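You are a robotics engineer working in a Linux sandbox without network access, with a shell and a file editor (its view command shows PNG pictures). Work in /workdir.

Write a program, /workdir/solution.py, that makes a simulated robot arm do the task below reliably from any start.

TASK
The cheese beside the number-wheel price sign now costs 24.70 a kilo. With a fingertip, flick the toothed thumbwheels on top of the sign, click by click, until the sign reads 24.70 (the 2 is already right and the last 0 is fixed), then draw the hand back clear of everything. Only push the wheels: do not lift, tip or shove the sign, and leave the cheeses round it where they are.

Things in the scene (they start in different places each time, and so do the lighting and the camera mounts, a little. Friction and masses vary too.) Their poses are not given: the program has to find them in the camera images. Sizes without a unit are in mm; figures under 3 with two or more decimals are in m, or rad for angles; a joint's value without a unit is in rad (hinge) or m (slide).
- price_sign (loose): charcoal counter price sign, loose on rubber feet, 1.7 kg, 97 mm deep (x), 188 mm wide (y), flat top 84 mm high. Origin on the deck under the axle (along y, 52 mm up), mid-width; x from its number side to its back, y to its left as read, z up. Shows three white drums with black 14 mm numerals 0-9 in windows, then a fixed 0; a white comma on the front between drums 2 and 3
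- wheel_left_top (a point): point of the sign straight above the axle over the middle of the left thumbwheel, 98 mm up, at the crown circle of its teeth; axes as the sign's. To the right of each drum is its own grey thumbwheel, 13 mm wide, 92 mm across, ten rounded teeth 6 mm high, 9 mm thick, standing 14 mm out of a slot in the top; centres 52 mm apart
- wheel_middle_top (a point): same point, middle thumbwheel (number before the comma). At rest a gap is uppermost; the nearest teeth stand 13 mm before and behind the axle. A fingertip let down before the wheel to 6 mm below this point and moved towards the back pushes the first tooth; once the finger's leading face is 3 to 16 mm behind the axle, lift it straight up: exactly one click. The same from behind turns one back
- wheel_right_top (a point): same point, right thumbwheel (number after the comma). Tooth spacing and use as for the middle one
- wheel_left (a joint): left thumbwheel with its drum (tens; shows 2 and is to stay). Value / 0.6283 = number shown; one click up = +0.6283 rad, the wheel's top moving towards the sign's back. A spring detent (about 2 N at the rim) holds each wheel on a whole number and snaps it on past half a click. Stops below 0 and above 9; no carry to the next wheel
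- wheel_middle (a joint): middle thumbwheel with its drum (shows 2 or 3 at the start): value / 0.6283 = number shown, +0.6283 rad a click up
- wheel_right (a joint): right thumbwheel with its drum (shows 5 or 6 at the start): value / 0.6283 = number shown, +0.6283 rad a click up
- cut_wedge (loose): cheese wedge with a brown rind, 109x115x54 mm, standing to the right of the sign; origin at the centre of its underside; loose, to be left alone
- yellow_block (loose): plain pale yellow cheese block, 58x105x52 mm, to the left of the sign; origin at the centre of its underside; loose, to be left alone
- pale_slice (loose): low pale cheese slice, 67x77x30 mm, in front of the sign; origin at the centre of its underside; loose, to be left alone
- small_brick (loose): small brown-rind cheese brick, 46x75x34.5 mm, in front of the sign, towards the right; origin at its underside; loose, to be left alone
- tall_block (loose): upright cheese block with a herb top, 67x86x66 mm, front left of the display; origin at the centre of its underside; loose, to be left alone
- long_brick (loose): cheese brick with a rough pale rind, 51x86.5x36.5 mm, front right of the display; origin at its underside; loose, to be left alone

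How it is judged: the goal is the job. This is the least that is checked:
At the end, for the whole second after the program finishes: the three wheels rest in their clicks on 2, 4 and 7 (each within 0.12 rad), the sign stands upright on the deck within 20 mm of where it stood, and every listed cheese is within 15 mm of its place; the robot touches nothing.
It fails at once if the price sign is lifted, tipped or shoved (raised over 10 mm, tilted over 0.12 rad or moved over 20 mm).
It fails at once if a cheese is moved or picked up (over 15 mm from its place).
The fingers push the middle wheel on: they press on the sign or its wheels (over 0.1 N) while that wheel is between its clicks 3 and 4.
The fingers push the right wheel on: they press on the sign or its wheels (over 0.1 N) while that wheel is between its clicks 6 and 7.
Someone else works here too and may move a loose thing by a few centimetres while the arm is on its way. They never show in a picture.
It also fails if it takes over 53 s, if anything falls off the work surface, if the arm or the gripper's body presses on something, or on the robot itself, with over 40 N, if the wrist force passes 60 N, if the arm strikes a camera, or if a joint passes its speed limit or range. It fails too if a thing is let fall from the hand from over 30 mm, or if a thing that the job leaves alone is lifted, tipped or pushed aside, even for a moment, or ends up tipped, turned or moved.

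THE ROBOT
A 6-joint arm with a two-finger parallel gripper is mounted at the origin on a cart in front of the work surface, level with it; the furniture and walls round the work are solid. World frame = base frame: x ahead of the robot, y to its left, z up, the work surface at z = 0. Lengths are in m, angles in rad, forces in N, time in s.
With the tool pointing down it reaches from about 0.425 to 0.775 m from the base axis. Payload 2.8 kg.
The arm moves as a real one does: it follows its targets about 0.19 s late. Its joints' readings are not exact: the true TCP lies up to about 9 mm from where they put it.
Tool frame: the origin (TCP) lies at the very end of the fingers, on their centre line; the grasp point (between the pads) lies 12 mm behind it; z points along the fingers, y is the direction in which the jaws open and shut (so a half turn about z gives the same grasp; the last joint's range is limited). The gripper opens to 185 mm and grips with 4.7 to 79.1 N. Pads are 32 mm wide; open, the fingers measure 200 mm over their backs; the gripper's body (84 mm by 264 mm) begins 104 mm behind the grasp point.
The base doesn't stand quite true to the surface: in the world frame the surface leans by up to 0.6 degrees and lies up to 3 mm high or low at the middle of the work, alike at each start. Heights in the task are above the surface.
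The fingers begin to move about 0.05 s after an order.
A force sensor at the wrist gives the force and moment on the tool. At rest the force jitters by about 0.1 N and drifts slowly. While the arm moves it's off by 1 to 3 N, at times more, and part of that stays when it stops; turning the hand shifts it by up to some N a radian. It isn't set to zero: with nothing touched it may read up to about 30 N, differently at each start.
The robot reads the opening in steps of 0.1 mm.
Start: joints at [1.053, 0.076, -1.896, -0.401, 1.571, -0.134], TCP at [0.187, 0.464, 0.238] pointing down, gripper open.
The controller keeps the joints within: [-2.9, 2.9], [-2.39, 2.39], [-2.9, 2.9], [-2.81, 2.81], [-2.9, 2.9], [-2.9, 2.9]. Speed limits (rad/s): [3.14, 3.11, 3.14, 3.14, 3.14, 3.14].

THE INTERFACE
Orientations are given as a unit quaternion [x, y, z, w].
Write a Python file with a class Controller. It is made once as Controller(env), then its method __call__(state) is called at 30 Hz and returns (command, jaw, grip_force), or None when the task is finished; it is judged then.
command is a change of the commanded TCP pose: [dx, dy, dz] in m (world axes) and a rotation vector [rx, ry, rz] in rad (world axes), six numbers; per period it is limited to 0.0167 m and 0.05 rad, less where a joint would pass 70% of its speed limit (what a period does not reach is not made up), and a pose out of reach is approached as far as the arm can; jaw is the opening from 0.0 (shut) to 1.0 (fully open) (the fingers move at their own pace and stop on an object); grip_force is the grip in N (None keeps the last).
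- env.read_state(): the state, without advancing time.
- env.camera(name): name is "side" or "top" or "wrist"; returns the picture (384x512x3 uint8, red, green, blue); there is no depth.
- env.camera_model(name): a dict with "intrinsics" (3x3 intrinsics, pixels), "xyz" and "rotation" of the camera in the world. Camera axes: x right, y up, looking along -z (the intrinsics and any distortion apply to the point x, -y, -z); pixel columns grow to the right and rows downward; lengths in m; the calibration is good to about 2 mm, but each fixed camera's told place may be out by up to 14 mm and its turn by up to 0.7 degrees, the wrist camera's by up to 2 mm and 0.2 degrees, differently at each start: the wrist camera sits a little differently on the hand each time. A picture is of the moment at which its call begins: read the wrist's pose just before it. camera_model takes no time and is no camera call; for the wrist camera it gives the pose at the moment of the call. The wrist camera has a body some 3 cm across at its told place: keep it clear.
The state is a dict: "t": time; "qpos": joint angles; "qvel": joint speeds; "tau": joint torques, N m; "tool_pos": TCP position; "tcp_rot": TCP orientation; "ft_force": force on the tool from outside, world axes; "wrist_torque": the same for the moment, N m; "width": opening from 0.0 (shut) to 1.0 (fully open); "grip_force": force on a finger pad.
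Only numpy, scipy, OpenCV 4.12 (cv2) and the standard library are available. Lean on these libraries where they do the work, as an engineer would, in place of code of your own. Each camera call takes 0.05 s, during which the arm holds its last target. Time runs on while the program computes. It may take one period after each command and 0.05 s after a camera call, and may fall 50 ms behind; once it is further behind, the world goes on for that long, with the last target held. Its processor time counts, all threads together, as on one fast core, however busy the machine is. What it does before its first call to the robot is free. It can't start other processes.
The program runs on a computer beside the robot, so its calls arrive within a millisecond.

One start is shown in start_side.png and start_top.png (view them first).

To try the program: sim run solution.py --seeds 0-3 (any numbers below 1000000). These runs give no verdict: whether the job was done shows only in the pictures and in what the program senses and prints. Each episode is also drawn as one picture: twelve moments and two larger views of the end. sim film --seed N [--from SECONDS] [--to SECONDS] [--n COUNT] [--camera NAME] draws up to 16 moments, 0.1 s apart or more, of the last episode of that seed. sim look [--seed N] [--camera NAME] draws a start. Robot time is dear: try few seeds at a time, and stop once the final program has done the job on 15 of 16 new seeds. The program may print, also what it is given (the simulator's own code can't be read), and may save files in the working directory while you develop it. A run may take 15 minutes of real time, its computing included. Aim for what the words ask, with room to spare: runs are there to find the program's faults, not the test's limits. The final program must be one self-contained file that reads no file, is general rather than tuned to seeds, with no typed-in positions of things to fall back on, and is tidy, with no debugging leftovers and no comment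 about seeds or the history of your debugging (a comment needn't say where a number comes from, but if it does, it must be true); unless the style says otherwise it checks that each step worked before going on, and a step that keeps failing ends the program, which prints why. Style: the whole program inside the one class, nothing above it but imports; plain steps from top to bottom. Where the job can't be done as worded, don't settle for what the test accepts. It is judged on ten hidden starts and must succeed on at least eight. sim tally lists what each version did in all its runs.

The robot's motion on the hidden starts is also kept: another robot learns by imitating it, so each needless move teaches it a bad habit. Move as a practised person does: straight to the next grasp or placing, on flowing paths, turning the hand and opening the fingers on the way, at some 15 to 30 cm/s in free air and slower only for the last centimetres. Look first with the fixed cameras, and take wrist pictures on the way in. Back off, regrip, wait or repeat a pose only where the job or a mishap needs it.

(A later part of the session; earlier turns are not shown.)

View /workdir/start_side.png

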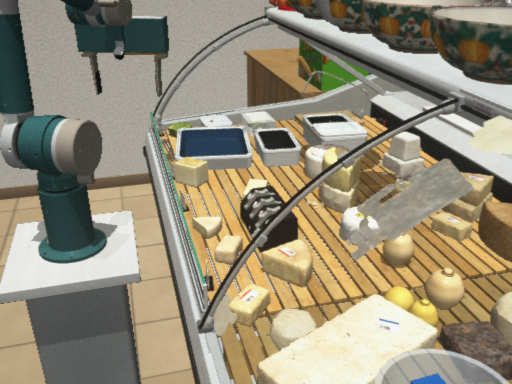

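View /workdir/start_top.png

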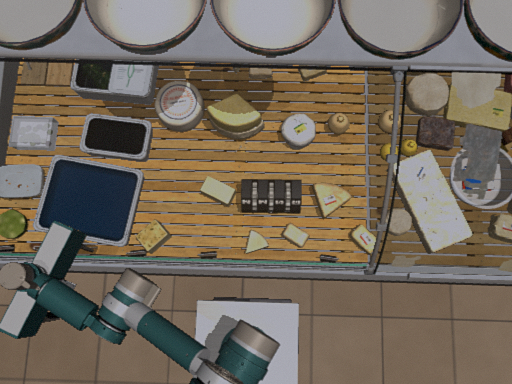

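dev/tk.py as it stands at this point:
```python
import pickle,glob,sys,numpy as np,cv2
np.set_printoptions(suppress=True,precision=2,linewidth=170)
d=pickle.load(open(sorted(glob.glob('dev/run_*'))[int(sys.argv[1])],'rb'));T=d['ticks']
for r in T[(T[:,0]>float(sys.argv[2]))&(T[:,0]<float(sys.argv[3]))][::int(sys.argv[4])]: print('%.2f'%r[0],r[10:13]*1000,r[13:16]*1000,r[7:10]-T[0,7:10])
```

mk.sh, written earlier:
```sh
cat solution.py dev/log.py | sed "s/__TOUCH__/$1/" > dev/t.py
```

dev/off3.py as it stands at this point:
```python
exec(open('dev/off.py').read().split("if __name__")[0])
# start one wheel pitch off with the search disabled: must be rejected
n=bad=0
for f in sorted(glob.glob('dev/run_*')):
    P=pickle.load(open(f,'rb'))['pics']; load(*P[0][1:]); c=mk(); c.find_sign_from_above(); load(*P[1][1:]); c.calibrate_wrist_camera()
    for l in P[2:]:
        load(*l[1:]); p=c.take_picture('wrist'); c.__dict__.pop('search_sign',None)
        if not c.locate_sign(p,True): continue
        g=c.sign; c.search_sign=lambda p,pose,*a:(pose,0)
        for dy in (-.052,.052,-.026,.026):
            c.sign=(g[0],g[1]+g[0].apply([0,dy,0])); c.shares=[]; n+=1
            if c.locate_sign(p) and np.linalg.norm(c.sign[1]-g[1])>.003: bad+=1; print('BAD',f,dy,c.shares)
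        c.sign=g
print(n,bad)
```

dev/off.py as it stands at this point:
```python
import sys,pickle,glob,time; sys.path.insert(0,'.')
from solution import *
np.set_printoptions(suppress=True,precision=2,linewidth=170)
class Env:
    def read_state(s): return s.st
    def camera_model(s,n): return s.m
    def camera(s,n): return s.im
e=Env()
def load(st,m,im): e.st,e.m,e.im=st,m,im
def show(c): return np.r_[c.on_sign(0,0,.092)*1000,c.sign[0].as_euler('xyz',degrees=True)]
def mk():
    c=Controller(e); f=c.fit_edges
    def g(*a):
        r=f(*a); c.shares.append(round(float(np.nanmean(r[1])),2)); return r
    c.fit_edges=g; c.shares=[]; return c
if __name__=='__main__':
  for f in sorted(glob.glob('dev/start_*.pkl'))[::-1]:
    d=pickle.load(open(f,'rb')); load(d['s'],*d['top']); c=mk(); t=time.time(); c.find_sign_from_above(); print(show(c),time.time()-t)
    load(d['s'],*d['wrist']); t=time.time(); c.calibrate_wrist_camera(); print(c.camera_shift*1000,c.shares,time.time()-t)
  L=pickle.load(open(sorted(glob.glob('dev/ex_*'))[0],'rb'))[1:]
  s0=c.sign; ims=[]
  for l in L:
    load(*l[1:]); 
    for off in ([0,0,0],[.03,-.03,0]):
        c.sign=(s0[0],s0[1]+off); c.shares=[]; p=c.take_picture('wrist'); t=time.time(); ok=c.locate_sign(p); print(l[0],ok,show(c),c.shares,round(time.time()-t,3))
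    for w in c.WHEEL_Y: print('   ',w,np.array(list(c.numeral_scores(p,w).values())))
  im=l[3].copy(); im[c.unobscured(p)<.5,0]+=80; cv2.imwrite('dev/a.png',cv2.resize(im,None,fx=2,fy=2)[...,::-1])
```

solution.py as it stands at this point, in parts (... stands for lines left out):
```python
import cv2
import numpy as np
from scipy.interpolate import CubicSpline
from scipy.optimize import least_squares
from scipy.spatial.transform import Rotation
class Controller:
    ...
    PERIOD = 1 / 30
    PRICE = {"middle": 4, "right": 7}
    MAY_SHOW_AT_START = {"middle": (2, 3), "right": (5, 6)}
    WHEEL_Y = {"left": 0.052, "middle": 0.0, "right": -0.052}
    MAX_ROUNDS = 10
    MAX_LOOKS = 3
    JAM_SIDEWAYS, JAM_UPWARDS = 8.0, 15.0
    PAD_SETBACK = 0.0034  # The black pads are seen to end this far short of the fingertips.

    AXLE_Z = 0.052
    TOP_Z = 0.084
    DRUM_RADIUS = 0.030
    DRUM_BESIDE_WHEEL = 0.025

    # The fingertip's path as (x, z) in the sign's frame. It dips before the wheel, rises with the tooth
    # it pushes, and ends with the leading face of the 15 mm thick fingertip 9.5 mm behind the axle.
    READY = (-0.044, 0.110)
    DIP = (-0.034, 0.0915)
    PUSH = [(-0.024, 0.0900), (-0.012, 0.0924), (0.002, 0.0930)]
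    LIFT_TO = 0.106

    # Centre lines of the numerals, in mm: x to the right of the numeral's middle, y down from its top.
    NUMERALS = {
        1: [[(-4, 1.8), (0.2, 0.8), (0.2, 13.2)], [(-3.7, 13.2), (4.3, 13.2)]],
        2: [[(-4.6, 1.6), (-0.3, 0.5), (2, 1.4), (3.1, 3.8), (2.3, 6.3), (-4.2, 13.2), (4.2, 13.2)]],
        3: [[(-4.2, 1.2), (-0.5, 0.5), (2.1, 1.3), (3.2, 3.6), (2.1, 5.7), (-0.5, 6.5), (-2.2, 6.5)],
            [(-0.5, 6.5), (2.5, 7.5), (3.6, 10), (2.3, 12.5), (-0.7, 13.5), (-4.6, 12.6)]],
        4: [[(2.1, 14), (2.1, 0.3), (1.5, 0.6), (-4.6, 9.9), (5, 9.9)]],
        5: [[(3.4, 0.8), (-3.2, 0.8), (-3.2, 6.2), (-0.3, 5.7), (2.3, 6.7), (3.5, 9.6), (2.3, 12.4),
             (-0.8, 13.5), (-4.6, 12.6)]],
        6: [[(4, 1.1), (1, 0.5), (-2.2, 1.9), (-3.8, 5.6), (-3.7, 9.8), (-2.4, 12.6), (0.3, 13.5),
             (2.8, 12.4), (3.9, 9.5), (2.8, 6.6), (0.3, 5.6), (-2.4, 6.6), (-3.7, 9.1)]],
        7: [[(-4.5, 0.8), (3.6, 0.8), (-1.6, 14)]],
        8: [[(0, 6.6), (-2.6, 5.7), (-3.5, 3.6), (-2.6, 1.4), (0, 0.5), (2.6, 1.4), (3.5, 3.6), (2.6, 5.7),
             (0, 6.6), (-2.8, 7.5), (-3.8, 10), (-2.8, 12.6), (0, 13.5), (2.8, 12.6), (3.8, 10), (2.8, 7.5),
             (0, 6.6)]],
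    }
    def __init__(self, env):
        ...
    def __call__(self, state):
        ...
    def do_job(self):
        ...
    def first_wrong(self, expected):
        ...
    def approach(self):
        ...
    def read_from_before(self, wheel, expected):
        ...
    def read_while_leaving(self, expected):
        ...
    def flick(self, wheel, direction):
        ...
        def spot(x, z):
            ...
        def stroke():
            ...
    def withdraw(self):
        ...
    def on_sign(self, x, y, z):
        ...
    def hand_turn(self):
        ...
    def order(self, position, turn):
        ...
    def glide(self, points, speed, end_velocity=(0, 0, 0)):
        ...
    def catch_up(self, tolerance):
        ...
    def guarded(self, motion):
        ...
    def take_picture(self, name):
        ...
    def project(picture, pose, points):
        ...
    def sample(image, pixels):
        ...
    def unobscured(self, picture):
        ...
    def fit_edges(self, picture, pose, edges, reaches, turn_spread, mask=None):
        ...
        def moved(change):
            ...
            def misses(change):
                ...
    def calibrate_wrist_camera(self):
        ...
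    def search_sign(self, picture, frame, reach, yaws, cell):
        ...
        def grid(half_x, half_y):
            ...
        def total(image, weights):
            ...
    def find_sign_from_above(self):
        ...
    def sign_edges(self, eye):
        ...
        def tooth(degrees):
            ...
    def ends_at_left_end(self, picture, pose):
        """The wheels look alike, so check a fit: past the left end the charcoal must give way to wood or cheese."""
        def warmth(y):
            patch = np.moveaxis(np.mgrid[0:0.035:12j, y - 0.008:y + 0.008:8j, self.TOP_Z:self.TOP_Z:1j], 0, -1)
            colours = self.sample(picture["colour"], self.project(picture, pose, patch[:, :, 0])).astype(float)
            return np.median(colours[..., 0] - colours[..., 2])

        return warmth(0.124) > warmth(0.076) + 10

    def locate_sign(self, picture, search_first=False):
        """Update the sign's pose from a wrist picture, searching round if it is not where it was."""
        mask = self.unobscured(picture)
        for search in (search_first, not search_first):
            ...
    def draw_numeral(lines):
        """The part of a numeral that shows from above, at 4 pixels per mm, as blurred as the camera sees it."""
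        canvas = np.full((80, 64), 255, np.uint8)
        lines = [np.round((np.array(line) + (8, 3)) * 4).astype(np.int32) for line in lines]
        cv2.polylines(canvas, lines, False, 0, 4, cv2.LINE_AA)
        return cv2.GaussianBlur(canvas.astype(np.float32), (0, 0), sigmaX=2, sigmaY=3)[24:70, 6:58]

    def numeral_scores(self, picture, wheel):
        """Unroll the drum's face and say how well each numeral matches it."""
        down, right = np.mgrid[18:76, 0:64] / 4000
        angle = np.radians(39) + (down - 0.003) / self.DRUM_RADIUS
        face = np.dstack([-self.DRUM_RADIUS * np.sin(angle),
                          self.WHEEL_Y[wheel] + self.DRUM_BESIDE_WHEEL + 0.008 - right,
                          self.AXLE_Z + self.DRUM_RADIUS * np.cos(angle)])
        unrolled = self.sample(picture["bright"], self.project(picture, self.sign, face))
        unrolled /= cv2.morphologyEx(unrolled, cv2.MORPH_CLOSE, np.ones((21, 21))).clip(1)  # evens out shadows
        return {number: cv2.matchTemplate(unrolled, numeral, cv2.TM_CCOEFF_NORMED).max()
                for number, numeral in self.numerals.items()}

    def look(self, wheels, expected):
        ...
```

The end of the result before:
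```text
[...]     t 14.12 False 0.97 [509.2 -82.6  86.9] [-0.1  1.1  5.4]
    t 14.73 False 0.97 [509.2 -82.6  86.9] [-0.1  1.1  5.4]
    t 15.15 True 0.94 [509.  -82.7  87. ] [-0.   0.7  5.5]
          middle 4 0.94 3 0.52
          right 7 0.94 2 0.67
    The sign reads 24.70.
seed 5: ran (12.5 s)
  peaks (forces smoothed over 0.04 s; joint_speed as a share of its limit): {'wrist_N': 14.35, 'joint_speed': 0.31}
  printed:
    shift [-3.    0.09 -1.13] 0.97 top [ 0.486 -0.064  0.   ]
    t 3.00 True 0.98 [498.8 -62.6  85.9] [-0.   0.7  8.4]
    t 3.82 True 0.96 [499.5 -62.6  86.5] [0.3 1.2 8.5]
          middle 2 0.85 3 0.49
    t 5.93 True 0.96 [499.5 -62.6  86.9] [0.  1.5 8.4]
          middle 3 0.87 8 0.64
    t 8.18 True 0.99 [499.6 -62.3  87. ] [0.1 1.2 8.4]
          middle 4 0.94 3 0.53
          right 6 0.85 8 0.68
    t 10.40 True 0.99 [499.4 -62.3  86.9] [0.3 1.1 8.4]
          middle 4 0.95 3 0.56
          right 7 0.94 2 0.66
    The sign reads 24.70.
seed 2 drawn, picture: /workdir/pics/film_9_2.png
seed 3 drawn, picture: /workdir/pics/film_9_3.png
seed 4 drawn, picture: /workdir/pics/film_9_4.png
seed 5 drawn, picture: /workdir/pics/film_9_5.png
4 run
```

```bash
cd /workdir; for i in 2 3 4 5; do python3 -c "
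import pickle,glob;print(pickle.load(open(sorted(glob.glob('dev/run_*'))[$i],'rb'))['ticks'][-1,0])"; done; python3 dev/tk.py 2 3.8 8.6 1 | awk 'NR%1==0' | head -75
cat > dev/dg.py <<'E'
exec(open('dev/off.py').read().split("if __name__")[0])
D=[];big=[]
for fi,f in enumerate(sorted(glob.glob('dev/run_*'))):
    P=pickle.load(open(f,'rb'))['pics']; load(*P[0][1:]); c=mk(); c.find_sign_from_above(); load(*P[1][1:]); c.calibrate_wrist_camera()
    c.ends_at_left_end=lambda *a:True
    for k,l in enumerate(P[2:]):
        load(*l[1:]); p=c.take_picture('wrist')
        if not c.locate_sign(p,True): print('fail',fi,k); continue
        D.append((fi,k,p,c.sign,c.sign[0].inv().apply(p['hand'][1]-c.sign[1])))
pickle.dump(D,open('dev/D.pkl','wb'))
for fi,k,p,s,h in D:
    o=[]
    for y in (.124,.076,.072,.024):
        patch=np.moveaxis(np.mgrid[0:0.035:12j,y-.008:y+.008:8j,.084:.084:1j],0,-1)
        o.append(np.median(c.sample(p['colour'],c.project(p,s,patch[:,:,0])).reshape(-1,3),0).astype(int))
    print(fi,k,(h*1000).astype(int),*o)
E
python3 dev/dg.py
```

```text
9.2333
11.15
11.4167
16.1
3.82 [-46.5   -8.23 126.87] [-44.  -0. 110.] [ 1.06  0.69 -0.33]
3.85 [-45.38  -7.21 123.65] [-44.  -0. 110.] [-0.68 -0.15 -0.98]
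3.88 [-44.47  -6.34 120.95] [-44.  -0. 110.] [-0.42  0.52 -0.95]
3.92 [-43.76  -5.56 118.78] [-44.  -0. 110.] [ 0.4   0.78 -0.23]
3.95 [-43.31  -4.77 117.07] [-44.  -0. 110.] [ 0.03  0.21 -0.55]
3.98 [-43.06  -3.97 115.76] [-44.  -0. 110.] [-0.19 -0.14 -0.41]
4.02 [-43.49  -2.72 115.  ] [-44.4    0.52 109.78] [ 0.19 -0.16 -0.59]
4.10 [-43.45  -1.44 113.67] [-43.97   0.49 108.69] [-0.76  0.09 -0.03]
4.13 [-43.45  -1.06 113.38] [-43.31   0.44 107.06] [-0.47 -0.03 -0.28]
4.17 [-43.45  -0.73 113.11] [-42.46   0.38 105.02] [-0.56  0.12 -0.12]
4.20 [-43.36  -0.47 112.82] [-41.44   0.31 102.73] [-0.18  0.1   0.07]
4.23 [-43.12  -0.27 112.4 ] [-40.29   0.23 100.31] [-0.46  0.18  0.23]
4.27 [-42.74  -0.13 111.7 ] [-39.06   0.16  97.92] [-0.16  0.26  0.28]
4.30 [-42.25  -0.02 110.59] [-37.78   0.1   95.7 ] [-0.46  0.06  0.69]
4.33 [-41.66   0.07 109.05] [-36.48   0.05  93.8 ] [-1.15 -0.82 -0.22]
4.37 [-41.01   0.15 107.1 ] [-35.21   0.01  92.35] [-0.76 -0.62  0.55]
4.40 [-40.29   0.24 104.83] [-34.   -0.   91.5] [-0.46 -0.08  0.44]
4.43 [-39.63   0.35 102.31] [-32.74  -0.    91.04] [-0.89  0.1   0.53]
4.47 [-39.09   0.52  99.63] [-31.33  -0.    90.65] [-0.25  0.26  0.54]
4.50 [-38.77   0.75  96.91] [-29.81   0.    90.34] [-0.72  0.24 -0.32]
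4.53 [-38.64   1.07  94.3 ] [-28.21   0.    90.12] [-0.89  0.42 -0.87]
4.57 [-38.55   1.41  91.99] [-26.58  -0.    89.99] [-1.08  0.59 -0.95]
4.60 [-37.92   1.61  90.38] [-24.95   0.    89.96] [-1.21  0.39 -0.99]
4.63 [-36.61   1.62  89.53] [-23.37   0.    90.05] [-1.68  0.71 -1.04]
4.67 [-34.77   1.48  89.28] [-21.84  -0.    90.23] [-0.72  0.32 -0.61]
4.70 [-32.65   1.29  89.38] [-20.35  -0.    90.49] [-0.64  0.41 -0.07]
4.73 [-30.3    1.04  89.78] [-18.89  -0.    90.82] [-0.51  0.42 -0.89]
4.77 [-27.85   0.76  90.35] [-17.43   0.    91.17] [-1.41  0.23 -1.04]
4.80 [-25.36   0.48  91.07] [-15.97  -0.    91.54] [-0.93  0.39 -1.42]
4.83 [-23.28   0.36  91.6 ] [-14.47  -0.    91.9 ] [-4.48  2.49  3.57]
4.87 [-21.57   0.29  91.94] [-12.92  -0.    92.23] [-3.68  0.95  2.6 ]
4.90 [-20.04   0.25  92.19] [-11.31  -0.    92.51] [-3.38  0.48  1.63]
4.93 [-18.59   0.25  92.42] [-9.64 -0.   92.72] [-2.39  0.07  0.83]
4.97 [-17.14   0.25  92.66] [-7.94 -0.   92.88] [-2.34 -0.03  0.64]
5.00 [-15.68   0.26  92.91] [-6.26 -0.   92.98] [-1.78 -0.32  0.04]
5.03 [-14.18   0.27  93.16] [-4.64  0.   93.05] [-0.92 -0.15 -0.51]
5.07 [-12.64   0.27  93.4 ] [-3.11  0.   93.08] [ 0.02 -0.66 -0.05]
5.10 [-11.06   0.3   93.6 ] [-1.71 -0.   93.09] [-0.59 -0.59 -0.34]
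5.13 [-9.46  0.32 93.76] [-0.47 -0.   93.08] [-0.03 -0.03 -0.45]
5.17 [-7.71  0.29 94.03] [ 0.55 -0.   93.05] [-0.86  0.16  2.67]
5.20 [-5.79  0.24 94.45] [ 1.33 -0.   93.03] [-1.62  0.73  5.94]
5.23 [-3.84  0.22 94.91] [ 1.83  0.   93.01] [-0.97  0.02  7.53]
5.27 [-2.37  0.23 94.99] [ 2. -0. 93.] [ 0.1  -0.41 -0.35]
5.30 [-1.41  0.33 94.66] [ 2.    0.   93.34] [-0.27  0.07 -0.72]
5.33 [-0.64  0.44 94.25] [ 1.99  0.01 94.28] [-0.16  0.27 -0.25]
5.37 [ 0.05  0.51 93.91] [ 1.98  0.01 95.71] [-0.    0.19 -0.21]
5.40 [ 0.59  0.56 93.67] [ 1.97  0.02 97.51] [-0.31  0.14 -0.26]
5.43 [ 0.96  0.59 93.58] [ 1.96  0.03 99.55] [-0.81 -0.09 -0.24]
5.47 [ 1.11  0.64 93.63] [  1.95   0.04 101.73] [-1.35 -0.05 -0.13]
5.50 [ 1.06  0.69 93.56] [  1.93   0.05 103.92] [-1.15 -0.59 -0.12]
5.53 [ 0.86  0.78 93.56] [  1.92   0.06 106.01] [-0.47 -0.01 -0.93]
5.57 [ 0.63  0.87 94.06] [  1.5   -0.4  107.83] [-0.11  0.13 -1.17]
5.60 [ 0.54  0.93 95.25] [  0.32  -1.71 109.31] [-0.44  0.11 -1.33]
5.63 [ 0.66  0.92 97.08] [ -1.51  -3.78 110.47] [-0.41  0.03 -0.97]
5.67 [ 0.94  0.84 99.37] [ -3.91  -6.49 111.35] [-0.58  0.03 -0.29]
5.70 [  1.24   0.76 101.9 ] [ -6.78  -9.74 111.98] [-0.71  0.82  0.22]
5.73 [  1.39   0.72 104.41] [-10.02 -13.42 112.38] [-0.34  0.22  0.76]
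5.77 [  1.14   0.43 106.72] [-13.55 -17.42 112.58] [-0.4   0.99  0.2 ]
5.80 [  0.8   -0.67 109.04] [-17.26 -21.63 112.61] [-0.62  1.25 -1.24]
5.83 [  0.55  -2.74 111.58] [-21.07 -25.95 112.51] [ 0.47  1.01 -0.01]
5.87 [ -0.45  -5.48 113.66] [-24.88 -30.27 112.29] [0.6  1.77 0.76]
5.90 [ -2.63  -8.64 114.87] [-28.59 -34.49 111.99] [-0.58  1.26  0.97]
5.93 [ -6.01 -12.07 115.14] [-32.11 -38.49 111.63] [0.37 1.69 1.24]
5.97 [-10.26 -15.68 114.7 ] [-35.35 -42.17 111.25] [0.16 1.33 0.75]
6.00 [-14.96 -19.45 113.83] [-38.21 -45.42 110.88] [-2.01  0.42 -1.47]
6.03 [-19.35 -23.47 113.14] [-40.6  -48.14 110.54] [-1.27 -0.04 -0.43]
6.07 [-23.32 -27.64 112.69] [-42.43 -50.21 110.26] [-0.66 -0.79 -0.07]
6.10 [-27.01 -31.77 112.34] [-43.59 -51.54 110.07] [-0.4  -0.7  -0.25]
6.13 [-30.43 -35.74 112.04] [-44. -52. 110.] [-0.54 -1.2  -0.36]
6.17 [-33.55 -39.38 111.74] [-44. -52. 110.] [-1.11 -1.21  0.04]
6.20 [-36.31 -42.59 111.44] [-44. -52. 110.] [-1.48 -1.59 -0.16]
6.23 [-38.63 -45.26 111.16] [-44. -52. 110.] [-2.25 -0.88 -0.21]
6.27 [-40.19 -48.19 109.59] [-43.56 -52.85 108.18] [-1.54  0.16 -0.45]
6.35 [-42.55 -51.09 109.3 ] [-43.09 -52.78 107.  ] [-0.93  0.42 -0.8 ]
6.38 [-42.89 -51.62 109.29] [-42.36 -52.68 105.24] [-0.58  0.12 -0.52]
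0 0 [-59  65 217] [168 157 128] [86 82 75] [86 81 74] [79 76 70]
0 1 [-55  25 118] [238 227 194] [75 67 55] [72 64 54] [78 76 71]
0 2 [-54   3 118] [243 232 199] [79 70 58] [76 67 57] [59 56 50]
0 3 [-53   0 119] [245 234 202] [82 71 59] [77 68 57] [61 57 51]
0 4 [-39 -49 106] [246 235 203] [97 91 81] [94 88 80] [71 63 58]
0 5 [-45 -50 138] [246 235 203] [99 93 82] [97 90 81] [69 64 58]
0 6 [-55 -49 225] [241 230 198] [100  92  81] [98 91 80] [68 62 55]
1 0 [-55  43 214] [177 154 114] [54 56 57] [53 55 56] [47 50 50]
1 1 [-41   0 110] [160 143 113] [60 63 64] [59 62 62] [51 53 54]
1 2 [-42   0 108] [160 142 107] [61 63 63] [59 61 63] [51 53 54]
1 3 [-39 -49 106] [155 137 102] [66 69 70] [65 68 69] [63 66 67]
1 4 [-45 -48 138] [156 138 104] [67 70 71] [66 68 69] [62 64 65]
1 5 [-55 -50 225] [160 151 113] [68 71 71] [67 70 71] [64 66 67]
2 0 [-64   0 197] [201 177 135] [91 92 91] [89 90 89] [81 82 81]
2 1 [-43  -2 115] [196 170 128] [85 86 85] [83 84 84] [72 74 74]
2 2 [-40 -48 109] [200 175 131] [83 85 84] [83 85 83] [92 93 92]
2 3 [-46 -50 138] [199 174 131] [83 85 84] [82 84 83] [91 92 91]
2 4 [-69 -50 228] [201 176 133] [88 90 89] [87 89 87] [91 93 92]
3 0 [-64   8 197] [212 217 196] [49 50 49] [48 49 48] [45 46 45]
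3 1 [-44  -3 114] [233 238 218] [83 85 84] [80 82 79] [52 52 52]
3 2 [-39   1 111] [235 241 220] [75 76 74] [67 67 68] [52 54 53]
3 3 [-40 -47 111] [221 226 206] [80 81 80] [80 80 79] [62 64 63]
3 4 [-45 -51 138] [211 217 196] [74 75 74] [73 75 74] [58 59 58]
3 5 [-68 -51 228] [209 215 195] [75 76 75] [75 75 74] [53 54 52]
4 0 [-56  17 199] [197 185 157] [52 54 54] [53 54 55] [48 49 49]
4 1 [-42  -1 114] [211 204 175] [55 56 57] [55 56 56] [47 48 48]
4 2 [-39 -47 110] [215 208 180] [72 73 73] [69 70 71] [55 57 58]
4 3 [-45 -49 138] [218 210 182] [72 74 74] [70 71 71] [57 59 59]
4 4 [-47 -50 137] [218 210 182] [72 73 73] [71 72 72] [57 58 58]
4 5 [-67 -50 227] [217 209 181] [68 69 70] [67 69 69] [57 59 59]
5 0 [-75  17 197] [212 214 192] [79 79 75] [78 77 74] [49 47 45]
5 1 [-46  -2 114] [225 228 209] [89 88 84] [87 86 83] [76 76 76]
5 2 [-39   2 111] [225 228 209] [90 88 85] [89 88 85] [75 76 74]
5 3 [-39 -47 110] [222 226 210] [85 86 83] [85 85 82] [87 87 86]
5 4 [-53 -64 124] [225 226 202] [86 85 81] [86 85 82] [88 89 88]
5 5 [-39 -50 111] [223 227 211] [87 87 84] [86 85 83] [88 89 87]
5 6 [-54 -64 124] [226 228 205] [86 85 82] [85 84 81] [88 89 88]
5 7 [-45 -50 138] [221 224 208] [86 86 82] [85 85 82] [86 86 85]
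5 8 [-47 -52 114] [224 227 211] [85 85 82] [84 84 82] [87 88 87]
5 9 [-53 -62 123] [226 229 208] [85 85 82] [85 84 81] [88 88 87]
5 10 [-70 -52 227] [211 214 197] [81 80 78] [80 80 76] [80 80 79]
```

```bash
cd /workdir; python3 - <<'E'
s=open('solution.py').read()
def rep(a,b):
    global s
    assert s.count(a)==1,a
    s=s.replace(a,b)
rep("np.median(colours[..., 0] - colours[..., 2])","np.median(2 * colours[..., 0] - colours[..., 2])")
rep("warmth(0.076) + 10","warmth(0.076) + 45")
rep("(-0.012, 0.0924), (0.002, 0.0930)]","(-0.013, 0.0924), (0.001, 0.0965)]")
rep("9.5 mm behind","8.5 mm behind")
open('solution.py','w').write(s)
E
cat > dev/dg2.py <<'E'
exec(open('dev/off.py').read().split("if __name__")[0])
D=pickle.load(open('dev/D.pkl','rb')); e.st=pickle.load(open(sorted(glob.glob('dev/start_*.pkl'))[0],'rb'))['s']; c=mk()
got=[];mt=cv2.matchTemplate
def spy(a,b,m): spy.a=a; return mt(a,b,m)
cv2.matchTemplate=spy
for fi,k,p,s,h in D:
    if h[2]>.16: continue
    c.sign=s; w='right' if h[1]<-.04 else 'middle'; r=c.numeral_scores(p,w); o=sorted(r,key=r.get)[::-1]
    im=cv2.resize((spy.a*255).clip(0,255).astype(np.uint8),None,fx=2.5,fy=2.5); im=cv2.copyMakeBorder(im,30,0,0,4,0)
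    cv2.putText(im,'%d.%d %d %.2f %d %.2f'%(fi,k,o[0],r[o[0]],o[1],r[o[1]]),(0,20),0,.45,255); got.append(im)
for n,t in c.numerals.items(): got.append(cv2.copyMakeBorder(cv2.resize(cv2.copyMakeBorder(t.astype(np.uint8),6,6,6,6,0),None,fx=2.5,fy=2.5),30,0,0,4,0))
got+=[got[0]*0]*(-len(got)%9)
cv2.imwrite('dev/a.png',np.vstack([np.hstack(got[i:i+9]) for i in range(0,len(got),9)]))
E
python3 dev/dg2.py
```

View /workdir/dev/a.png

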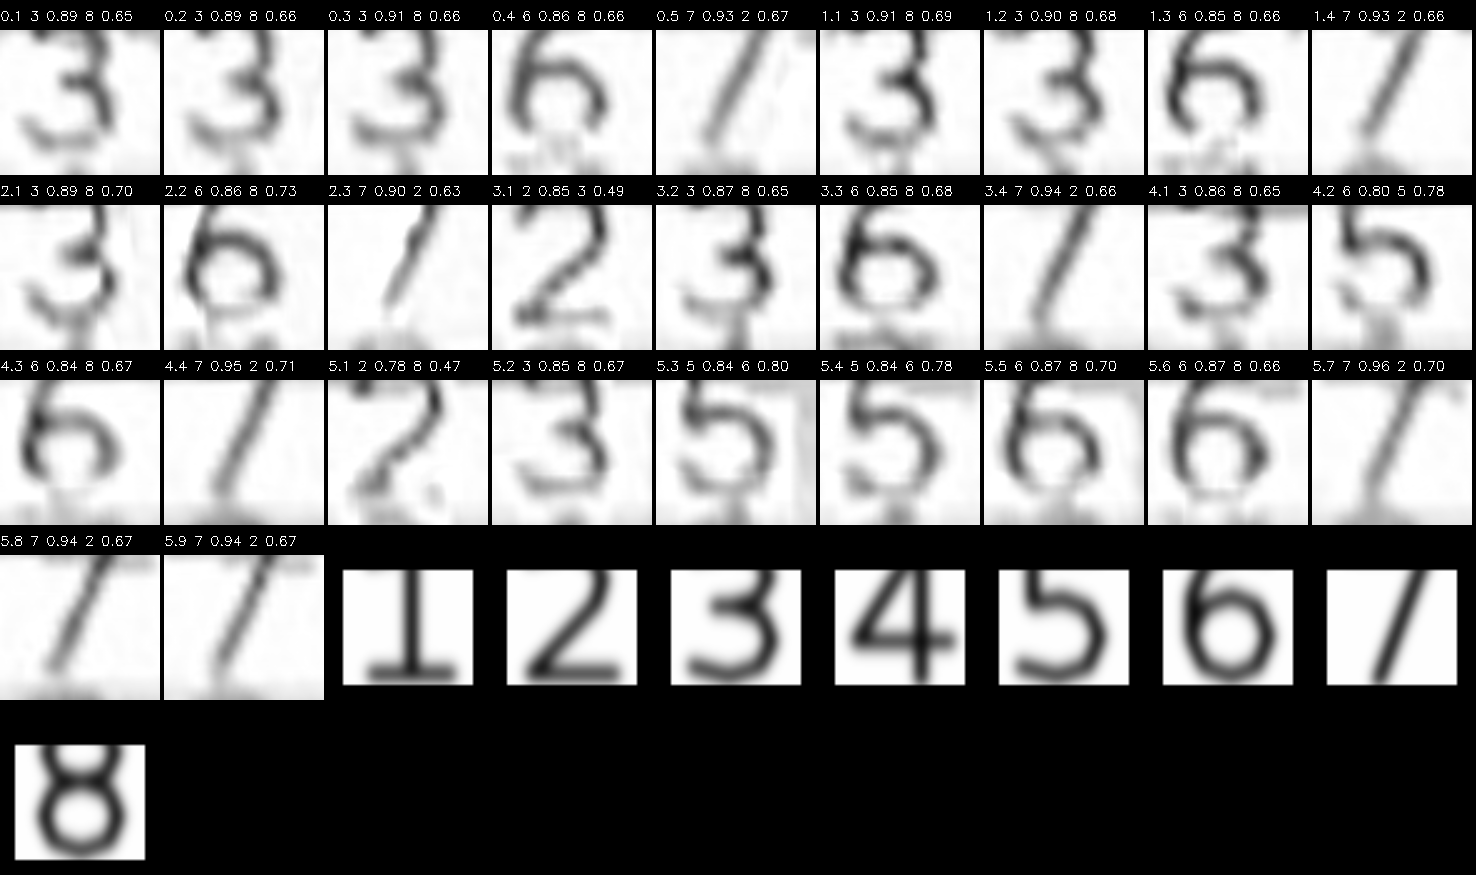

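```bash
cd /workdir; python3 - <<'E'
s=open('solution.py').read()
def rep(a,b):
    global s
    assert s.count(a)==1,a
    s=s.replace(a,b)
rep("[(3.4, 0.8), (-3.2, 0.8), (-3.2, 6.2), (-0.3, 5.7), (2.3, 6.7), (3.5, 9.6), (2.3, 12.4),\n             (-0.8, 13.5), (-4.6, 12.6)]","[(3.4, 0.8), (-3.2, 0.8), (-3.7, 6.6), (-0.3, 5.6), (2.7, 6.7), (3.9, 9.6), (2.6, 12.4),\n             (-0.5, 13.5), (-3.4, 12.7), (-4.3, 11.5)]")
rep("(-0.7, 13.5), (-4.6, 12.6)]","(-0.7, 13.5), (-3.4, 12.7), (-4.3, 11.5)]")
rep("[24:70, 6:58]","[24:64, 6:58]")
rep("np.mgrid[18:76, 0:64]","np.mgrid[18:70, 0:64]")
rep("angle = np.radians(39) + (down - 0.003) / self.DRUM_RADIUS","angle = np.radians(40) + 0.94 * (down - 0.003) / self.DRUM_RADIUS")
open('solution.py','w').write(s)
E
cat >> dev/dg2.py <<'E'
E
sed -i 's/^    im=cv2.resize((spy/    print(fi,k,o[0],"%.2f"%r[o[0]],o[1],"%.2f"%r[o[1]],end=" | ")\n&/; s/t.astype(np.uint8),6,6,6,6/t.astype(np.uint8),6,6,6,6/' dev/dg2.py; python3 dev/dg2.py; echo; python3 dev/off3.py
```

```text
0 1 3 0.91 1 0.67 | 0 2 3 0.93 1 0.70 | 0 3 3 0.94 1 0.68 | 0 4 6 0.89 5 0.73 | 0 5 7 0.95 2 0.74 | 1 1 3 0.92 8 0.67 | 1 2 3 0.94 1 0.67 | 1 3 6 0.89 5 0.72 | 1 4 7 0.96 2 0.73 | 2 1 3 0.92 8 0.68 | 2 2 6 0.88 5 0.74 | 2 3 7 0.94 2 0.64 | 3 1 2 0.90 7 0.58 | 3 2 3 0.92 1 0.70 | 3 3 6 0.89 5 0.76 | 3 4 7 0.96 2 0.71 | 4 1 3 0.92 8 0.65 | 4 2 5 0.93 6 0.79 | 4 3 6 0.90 8 0.71 | 4 4 7 0.96 2 0.74 | 5 1 2 0.90 7 0.54 | 5 2 3 0.92 1 0.69 | 5 3 5 0.93 6 0.78 | 5 4 5 0.93 6 0.77 | 5 5 6 0.90 5 0.73 | 5 6 6 0.91 5 0.73 | 5 7 7 0.97 2 0.71 | 5 8 7 0.97 2 0.70 | 5 9 7 0.97 2 0.72 | 
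164 0
```

```bash
cd /workdir; sed -i 's/< 0.65:$/< 0.72:/' solution.py; sh dev/mk.sh False; sim run dev/t.py --seeds 6-9; python3 dev/tk.py -1 3.6 6.2 2
```

```text
seed 6: ran (12.1 s)
  peaks (forces smoothed over 0.04 s; joint_speed as a share of its limit): {'wrist_N': 6.32, 'joint_speed': 0.27}
  printed:
    shift [-1.3   0.06  0.98] 0.99 top [ 0.494 -0.036  0.   ]
    t 2.83 True 1.0 [505.9 -36.6  85.4] [-0.6  1.5 -3.9]
    t 3.65 True 0.98 [506.4 -36.5  86. ] [-0.1  1.3 -3.7]
          middle 2 0.91 7 0.57
    t 5.67 True 1.0 [506.5 -36.4  86.4] [-0.3  1.8 -3.7]
          middle 3 0.92 1 0.68
    t 7.85 True 1.0 [506.2 -35.9  86.6] [-0.2  1.4 -3.8]
          middle 4 0.94 1 0.57
          right 6 0.93 5 0.74
    t 10.00 True 1.0 [506.  -35.9  86.6] [-0.2  1.4 -3.8]
          middle 4 0.94 1 0.63
          right 7 0.97 2 0.71
    The sign reads 24.70.
seed 7: ran (11.7 s)
  peaks (forces smoothed over 0.04 s; joint_speed as a share of its limit): {'wrist_N': 5.52, 'joint_speed': 0.29}
  printed:
    shift [-1.37  1.03  0.05] 0.99 top [0.478 0.036 0.   ]
    t 2.47 True 1.0 [483.1  29.3  86.9] [-0.4  0.8 -4. ]
    t 3.25 True 0.98 [484.   29.3  86.1] [-0.2  0.6 -3.6]
          middle 3 0.93 1 0.70
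    t 5.47 True 0.99 [483.8  29.9  86.5] [-0.4  1.1 -3.9]
          middle 4 0.95 1 0.61
          right 5 0.95 6 0.82
    t 7.48 True 0.97 [483.7  29.9  86.5] [-0.4  0.8 -3.8]
          middle 4 0.95 1 0.64
          right 6 0.92 5 0.77
    t 9.63 True 0.97 [483.5  29.9  86.2] [-0.4  0.7 -3.9]
          middle 4 0.94 8 0.59
          right 7 0.96 2 0.73
    The sign reads 24.70.
seed 8: ran (11.6 s)
  peaks (forces smoothed over 0.04 s; joint_speed as a share of its limit): {'wrist_N': 5.71, 'joint_speed': 0.33}
  printed:
    shift [-0.94  1.09 -0.04] 0.97 top [0.482 0.08  0.   ]
    t 2.33 True 0.99 [492.6  84.1  84.4] [-0.3  0.1  8. ]
    t 3.15 True 0.98 [493.1  85.   85.3] [-0.   0.7  8.1]
          middle 2 0.91 7 0.58
    t 5.17 True 0.97 [493.   84.9  85.7] [-0.2  1.2  8. ]
          middle 3 0.92 1 0.69
    t 7.35 True 0.99 [492.8  85.3  86.1] [-0.2  1.   8. ]
          middle 4 0.97 8 0.57
          right 6 0.90 5 0.75
    t 9.50 True 0.98 [492.6  85.4  86. ] [-0.1  1.3  8. ]
          middle 4 0.95 1 0.64
          right 7 0.97 2 0.72
    The sign reads 24.70.
seed 9: ran (11.63 s)
  peaks (forces smoothed over 0.04 s; joint_speed as a share of its limit): {'wrist_N': 4.39, 'joint_speed': 0.27}
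  printed:
    shift [-1.52 -0.36 -0.07] 1.0 top [0.49  0.052 0.   ]
    t 2.40 True 0.99 [485.7  42.7  85. ] [ -0.6   0.8 -14.2]
    t 3.18 True 0.97 [486.1  43.3  85.6] [ -0.2   1.  -14. ]
          middle 2 0.84 7 0.54
    t 5.20 True 0.98 [485.8  43.4  85.8] [ -0.1   1.1 -14. ]
          middle 3 0.86 8 0.65
    t 7.38 True 0.99 [485.6  43.9  86.2] [ -0.2   0.9 -14.1]
          middle 4 0.95 8 0.52
          right 6 0.89 5 0.73
    t 9.53 True 0.97 [485.3  44.2  86.6] [ -0.4   1.2 -14.1]
          middle 4 0.92 1 0.58
          right 7 0.96 2 0.70
    The sign reads 24.70.
seed 6 drawn, picture: /workdir/pics/film_13_6.png
seed 7 drawn, picture: /workdir/pics/film_13_7.png
seed 8 drawn, picture: /workdir/pics/film_13_8.png
seed 9 drawn, picture: /workdir/pics/film_13_9.png
4 run
3.63 [-38.65   0.52  99.72] [-31.35  -0.    90.66] [0.19 0.39 0.4 ]
3.70 [-37.78   0.28  94.91] [-28.25   0.    90.14] [ 0.18 -0.95 -0.53]
3.77 [-37.49  -0.19  90.85] [-25.01  -0.    89.97] [-0.21 -0.37 -1.66]
3.83 [-35.34  -0.3   89.09] [-21.92  -0.    90.18] [-0.36 -0.17 -1.12]
3.90 [-31.18  -0.05  89.32] [-18.98  -0.    90.71] [-0.18 -0.14 -0.68]
3.97 [-26.3    0.3   90.52] [-16.07  -0.    91.48] [ 0.18  0.23 -0.98]
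4.03 [-21.94   0.58  91.75] [-13.05   0.    92.39] [-3.01  0.38  2.92]
4.10 [-18.82   0.63  92.34] [-9.83  0.   93.35] [-1.69 -0.09  0.82]
4.17 [-15.92   0.61  92.9 ] [-6.63  0.   94.3 ] [-0.96  0.29  1.22]
4.23 [-12.97   0.57  93.56] [-3.68  0.   95.16] [-0.09  0.49 -0.26]
4.30 [-9.86  0.54 94.38] [-1.25  0.   95.86] [-0.28  0.23  0.17]
4.37 [-6.26  0.58 95.7 ] [ 0.39 -0.   96.33] [0.75 0.24 2.36]
4.43 [-3.72  0.52 96.26] [ 1.  -0.  96.5] [-0.31  0.75 -0.53]
4.50 [-1.72  0.47 96.59] [ 0.97 -0.01 98.08] [-0.24  0.55 -0.23]
4.57 [-0.24  0.45 96.93] [  0.91  -0.02 101.77] [0.2  0.27 0.1 ]
4.63 [ 0.25  0.39 97.11] [  0.83  -0.03 106.01] [0.21 0.07 0.16]
4.70 [-0.37  0.2  97.08] [ -2.54  -0.04 109.09] [ 0.34 -0.18 -1.2 ]
4.77 [-0.64  0.13 99.45] [-10.86  -0.03 110.6 ] [ 0.86 -0.52 -1.01]
4.83 [ -0.8    0.1  103.87] [-21.64  -0.03 111.01] [-0.03  0.13 -1.32]
4.90 [ -1.22   0.01 109.75] [-32.41  -0.01 110.74] [2.33 1.38 1.27]
4.97 [ -7.12  -0.58 112.82] [-40.69  -0.   110.26] [ 1.82 -0.21  1.23]
5.03 [-17.92  -1.15 112.47] [-44.  -0. 110.] [ 1.19 -0.58 -1.15]
5.10 [-27.83  -1.31 112.13] [-44.  -0. 110.] [-0.14  0.36  0.21]
5.17 [-35.29  -1.31 111.86] [-44.  -0. 110.] [-1.01 -0.16  0.15]
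5.28 [-40.68  -0.78 111.35] [-43.22   0.01 108.3 ] [-0.18  0.09 -0.25]
5.35 [-41.72  -0.42 111.06] [-41.88   0.01 104.72] [ 0.14  0.36 -0.36]
5.42 [-41.8   -0.07 111.15] [-39.94   0.   100.12] [ 0.33  0.3  -0.27]
5.48 [-40.72   0.35 110.93] [-37.63   0.    95.62] [-0.29 -0.09  0.68]
5.55 [-39.61   0.6  108.09] [-35.19   0.    92.34] [0.49 0.42 1.13]
5.62 [-38.66   0.78 103.26] [-32.75   0.    91.04] [0.26 0.17 0.06]
5.68 [-37.65   0.98  98.11] [-29.83   0.    90.35] [ 0.91 -0.88 -0.25]
5.75 [-37.28   1.06  93.43] [-26.63   0.    90.01] [ 0.72 -0.24 -0.17]
5.82 [-37.01   1.09  89.94] [-23.44   0.    90.03] [-0.5   0.41 -1.44]
5.88 [-34.17   1.25  88.97] [-20.44   0.    90.41] [-0.23  0.9  -1.07]
5.95 [-29.54   1.4   89.68] [-17.53   0.    91.07] [-0.29  0.53 -0.13]
6.02 [-24.51   1.54  91.1 ] [-14.58   0.    91.92] [-2.41  0.43  1.18]
6.08 [-20.63   1.55  92.09] [-11.46  -0.    92.87] [-2.02  0.29  2.71]
6.15 [-17.59   1.36  92.64] [-8.21  0.   93.83] [-1.33  0.66  0.96]
```

View /workdir/pics/film_13_9.png

```bash
cd /workdir; python3 -c "
import pickle,glob
for p in pickle.load(open(sorted(glob.glob('dev/run_*'))[-1],'rb'))['pics']: print(p[1]['width'],p[1]['grip_force'])"
cat > dev/inj.py <<'E'

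Logged = Controller
class Controller(Logged):
    n=0
    def find_sign_from_above(s):
        Logged.find_sign_from_above(s); s.sign=(s.sign[0],s.sign[1]+[-.02,.045,0])
    def approach(s):
        yield from Logged.approach(s)
        s.sign=(s.sign[0],s.sign[1]+[.025,-.03,0])
    def flick(s,w,d):
        s.n+=1; print('flick',w,d)
        if s.n==1:
            s.sign=(s.sign[0],s.sign[1]+[.016,0,0])   # comes down on a tooth
        yield from Logged.flick(s,w,d)
        if w=='right' and not hasattr(s,'over'):
            s.over=1
            yield from s.glide([s.on_sign(-.044,-.052,.11)],.12); yield from s.catch_up(.005)
            yield from Logged.flick(s,w,d)
E
sh dev/mk.sh False; cat dev/inj.py >> dev/t.py; sim run dev/t.py --seeds 8
```

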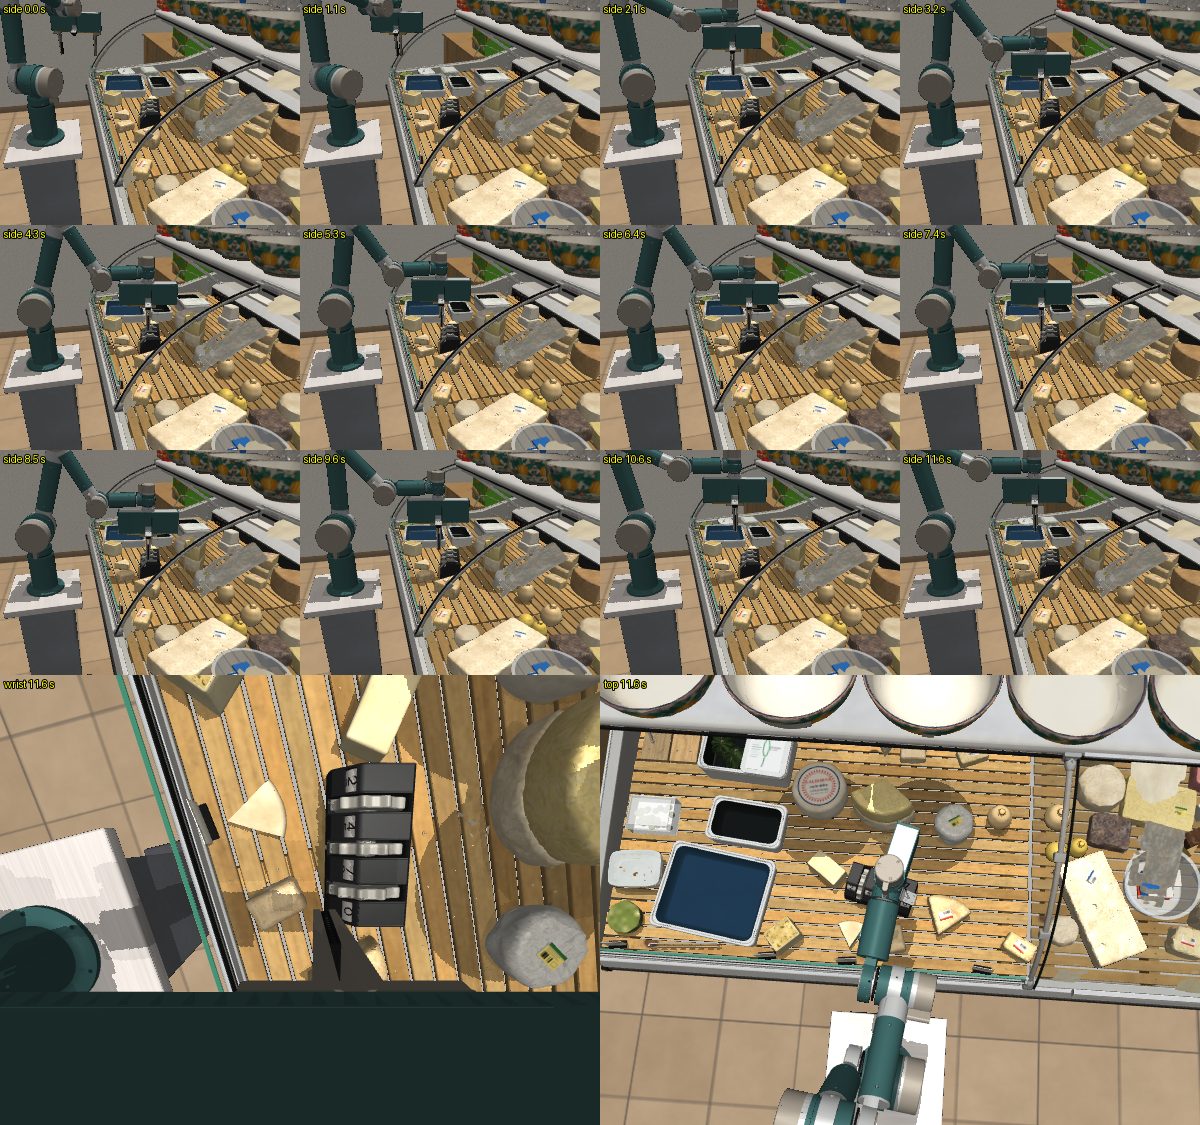

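```text
1.0002437967277062 0.0
1.0002437967277062 0.0
0.002708852530068263 0.0
0.002708852530068263 0.0
0.002708852530068263 0.0
0.002708852530068263 0.0
0.002708852530068263 0.0
0.002708852530068263 0.0
seed 8: ran (18.67 s)
  peaks (forces smoothed over 0.04 s; joint_speed as a share of its limit): {'wrist_N': 42.79, 'joint_speed': 0.34}
  printed:
    shift [-0.94  1.09 -0.04] 0.97 top [0.462 0.125 0.   ]
    t 2.10 True 0.97 [492.8  83.9  84.9] [-0.7  0.6  7.7]
    t 3.18 True 0.99 [492.8  85.3  85.3] [-0.4 -0.1  7.9]
          middle 2 0.89 7 0.57
    flick middle 1
    The fingertip met too much force at the middle wheel; lifting it off.
    t 4.70 True 1.0 [492.9  85.   85. ] [-0.1 -0.3  8. ]
          middle 2 0.89 7 0.58
    flick middle 1
    t 6.98 True 0.99 [492.7  84.9  85.4] [-0.2  0.5  8. ]
          middle 3 0.91 8 0.64
    flick middle 1
    t 9.17 True 0.99 [492.8  85.4  86.1] [-0.4  1.1  7.9]
          middle 4 0.96 1 0.59
          right 6 0.90 5 0.74
    flick right 1
    t 13.35 True 0.99 [492.4  85.5  86.3] [-0.3  1.1  7.9]
          middle 4 0.95 1 0.61
          right 8 0.89 6 0.75
    flick right -1
    t 16.60 True 0.99 [492.5  85.4  86. ] [-0.2  1.   8. ]
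          middle 4 0.95 1 0.61
          right 7 0.97 2 0.72
    The sign reads 24.70.
seed 8 drawn, picture: /workdir/pics/film_14_8.png
1 run
```

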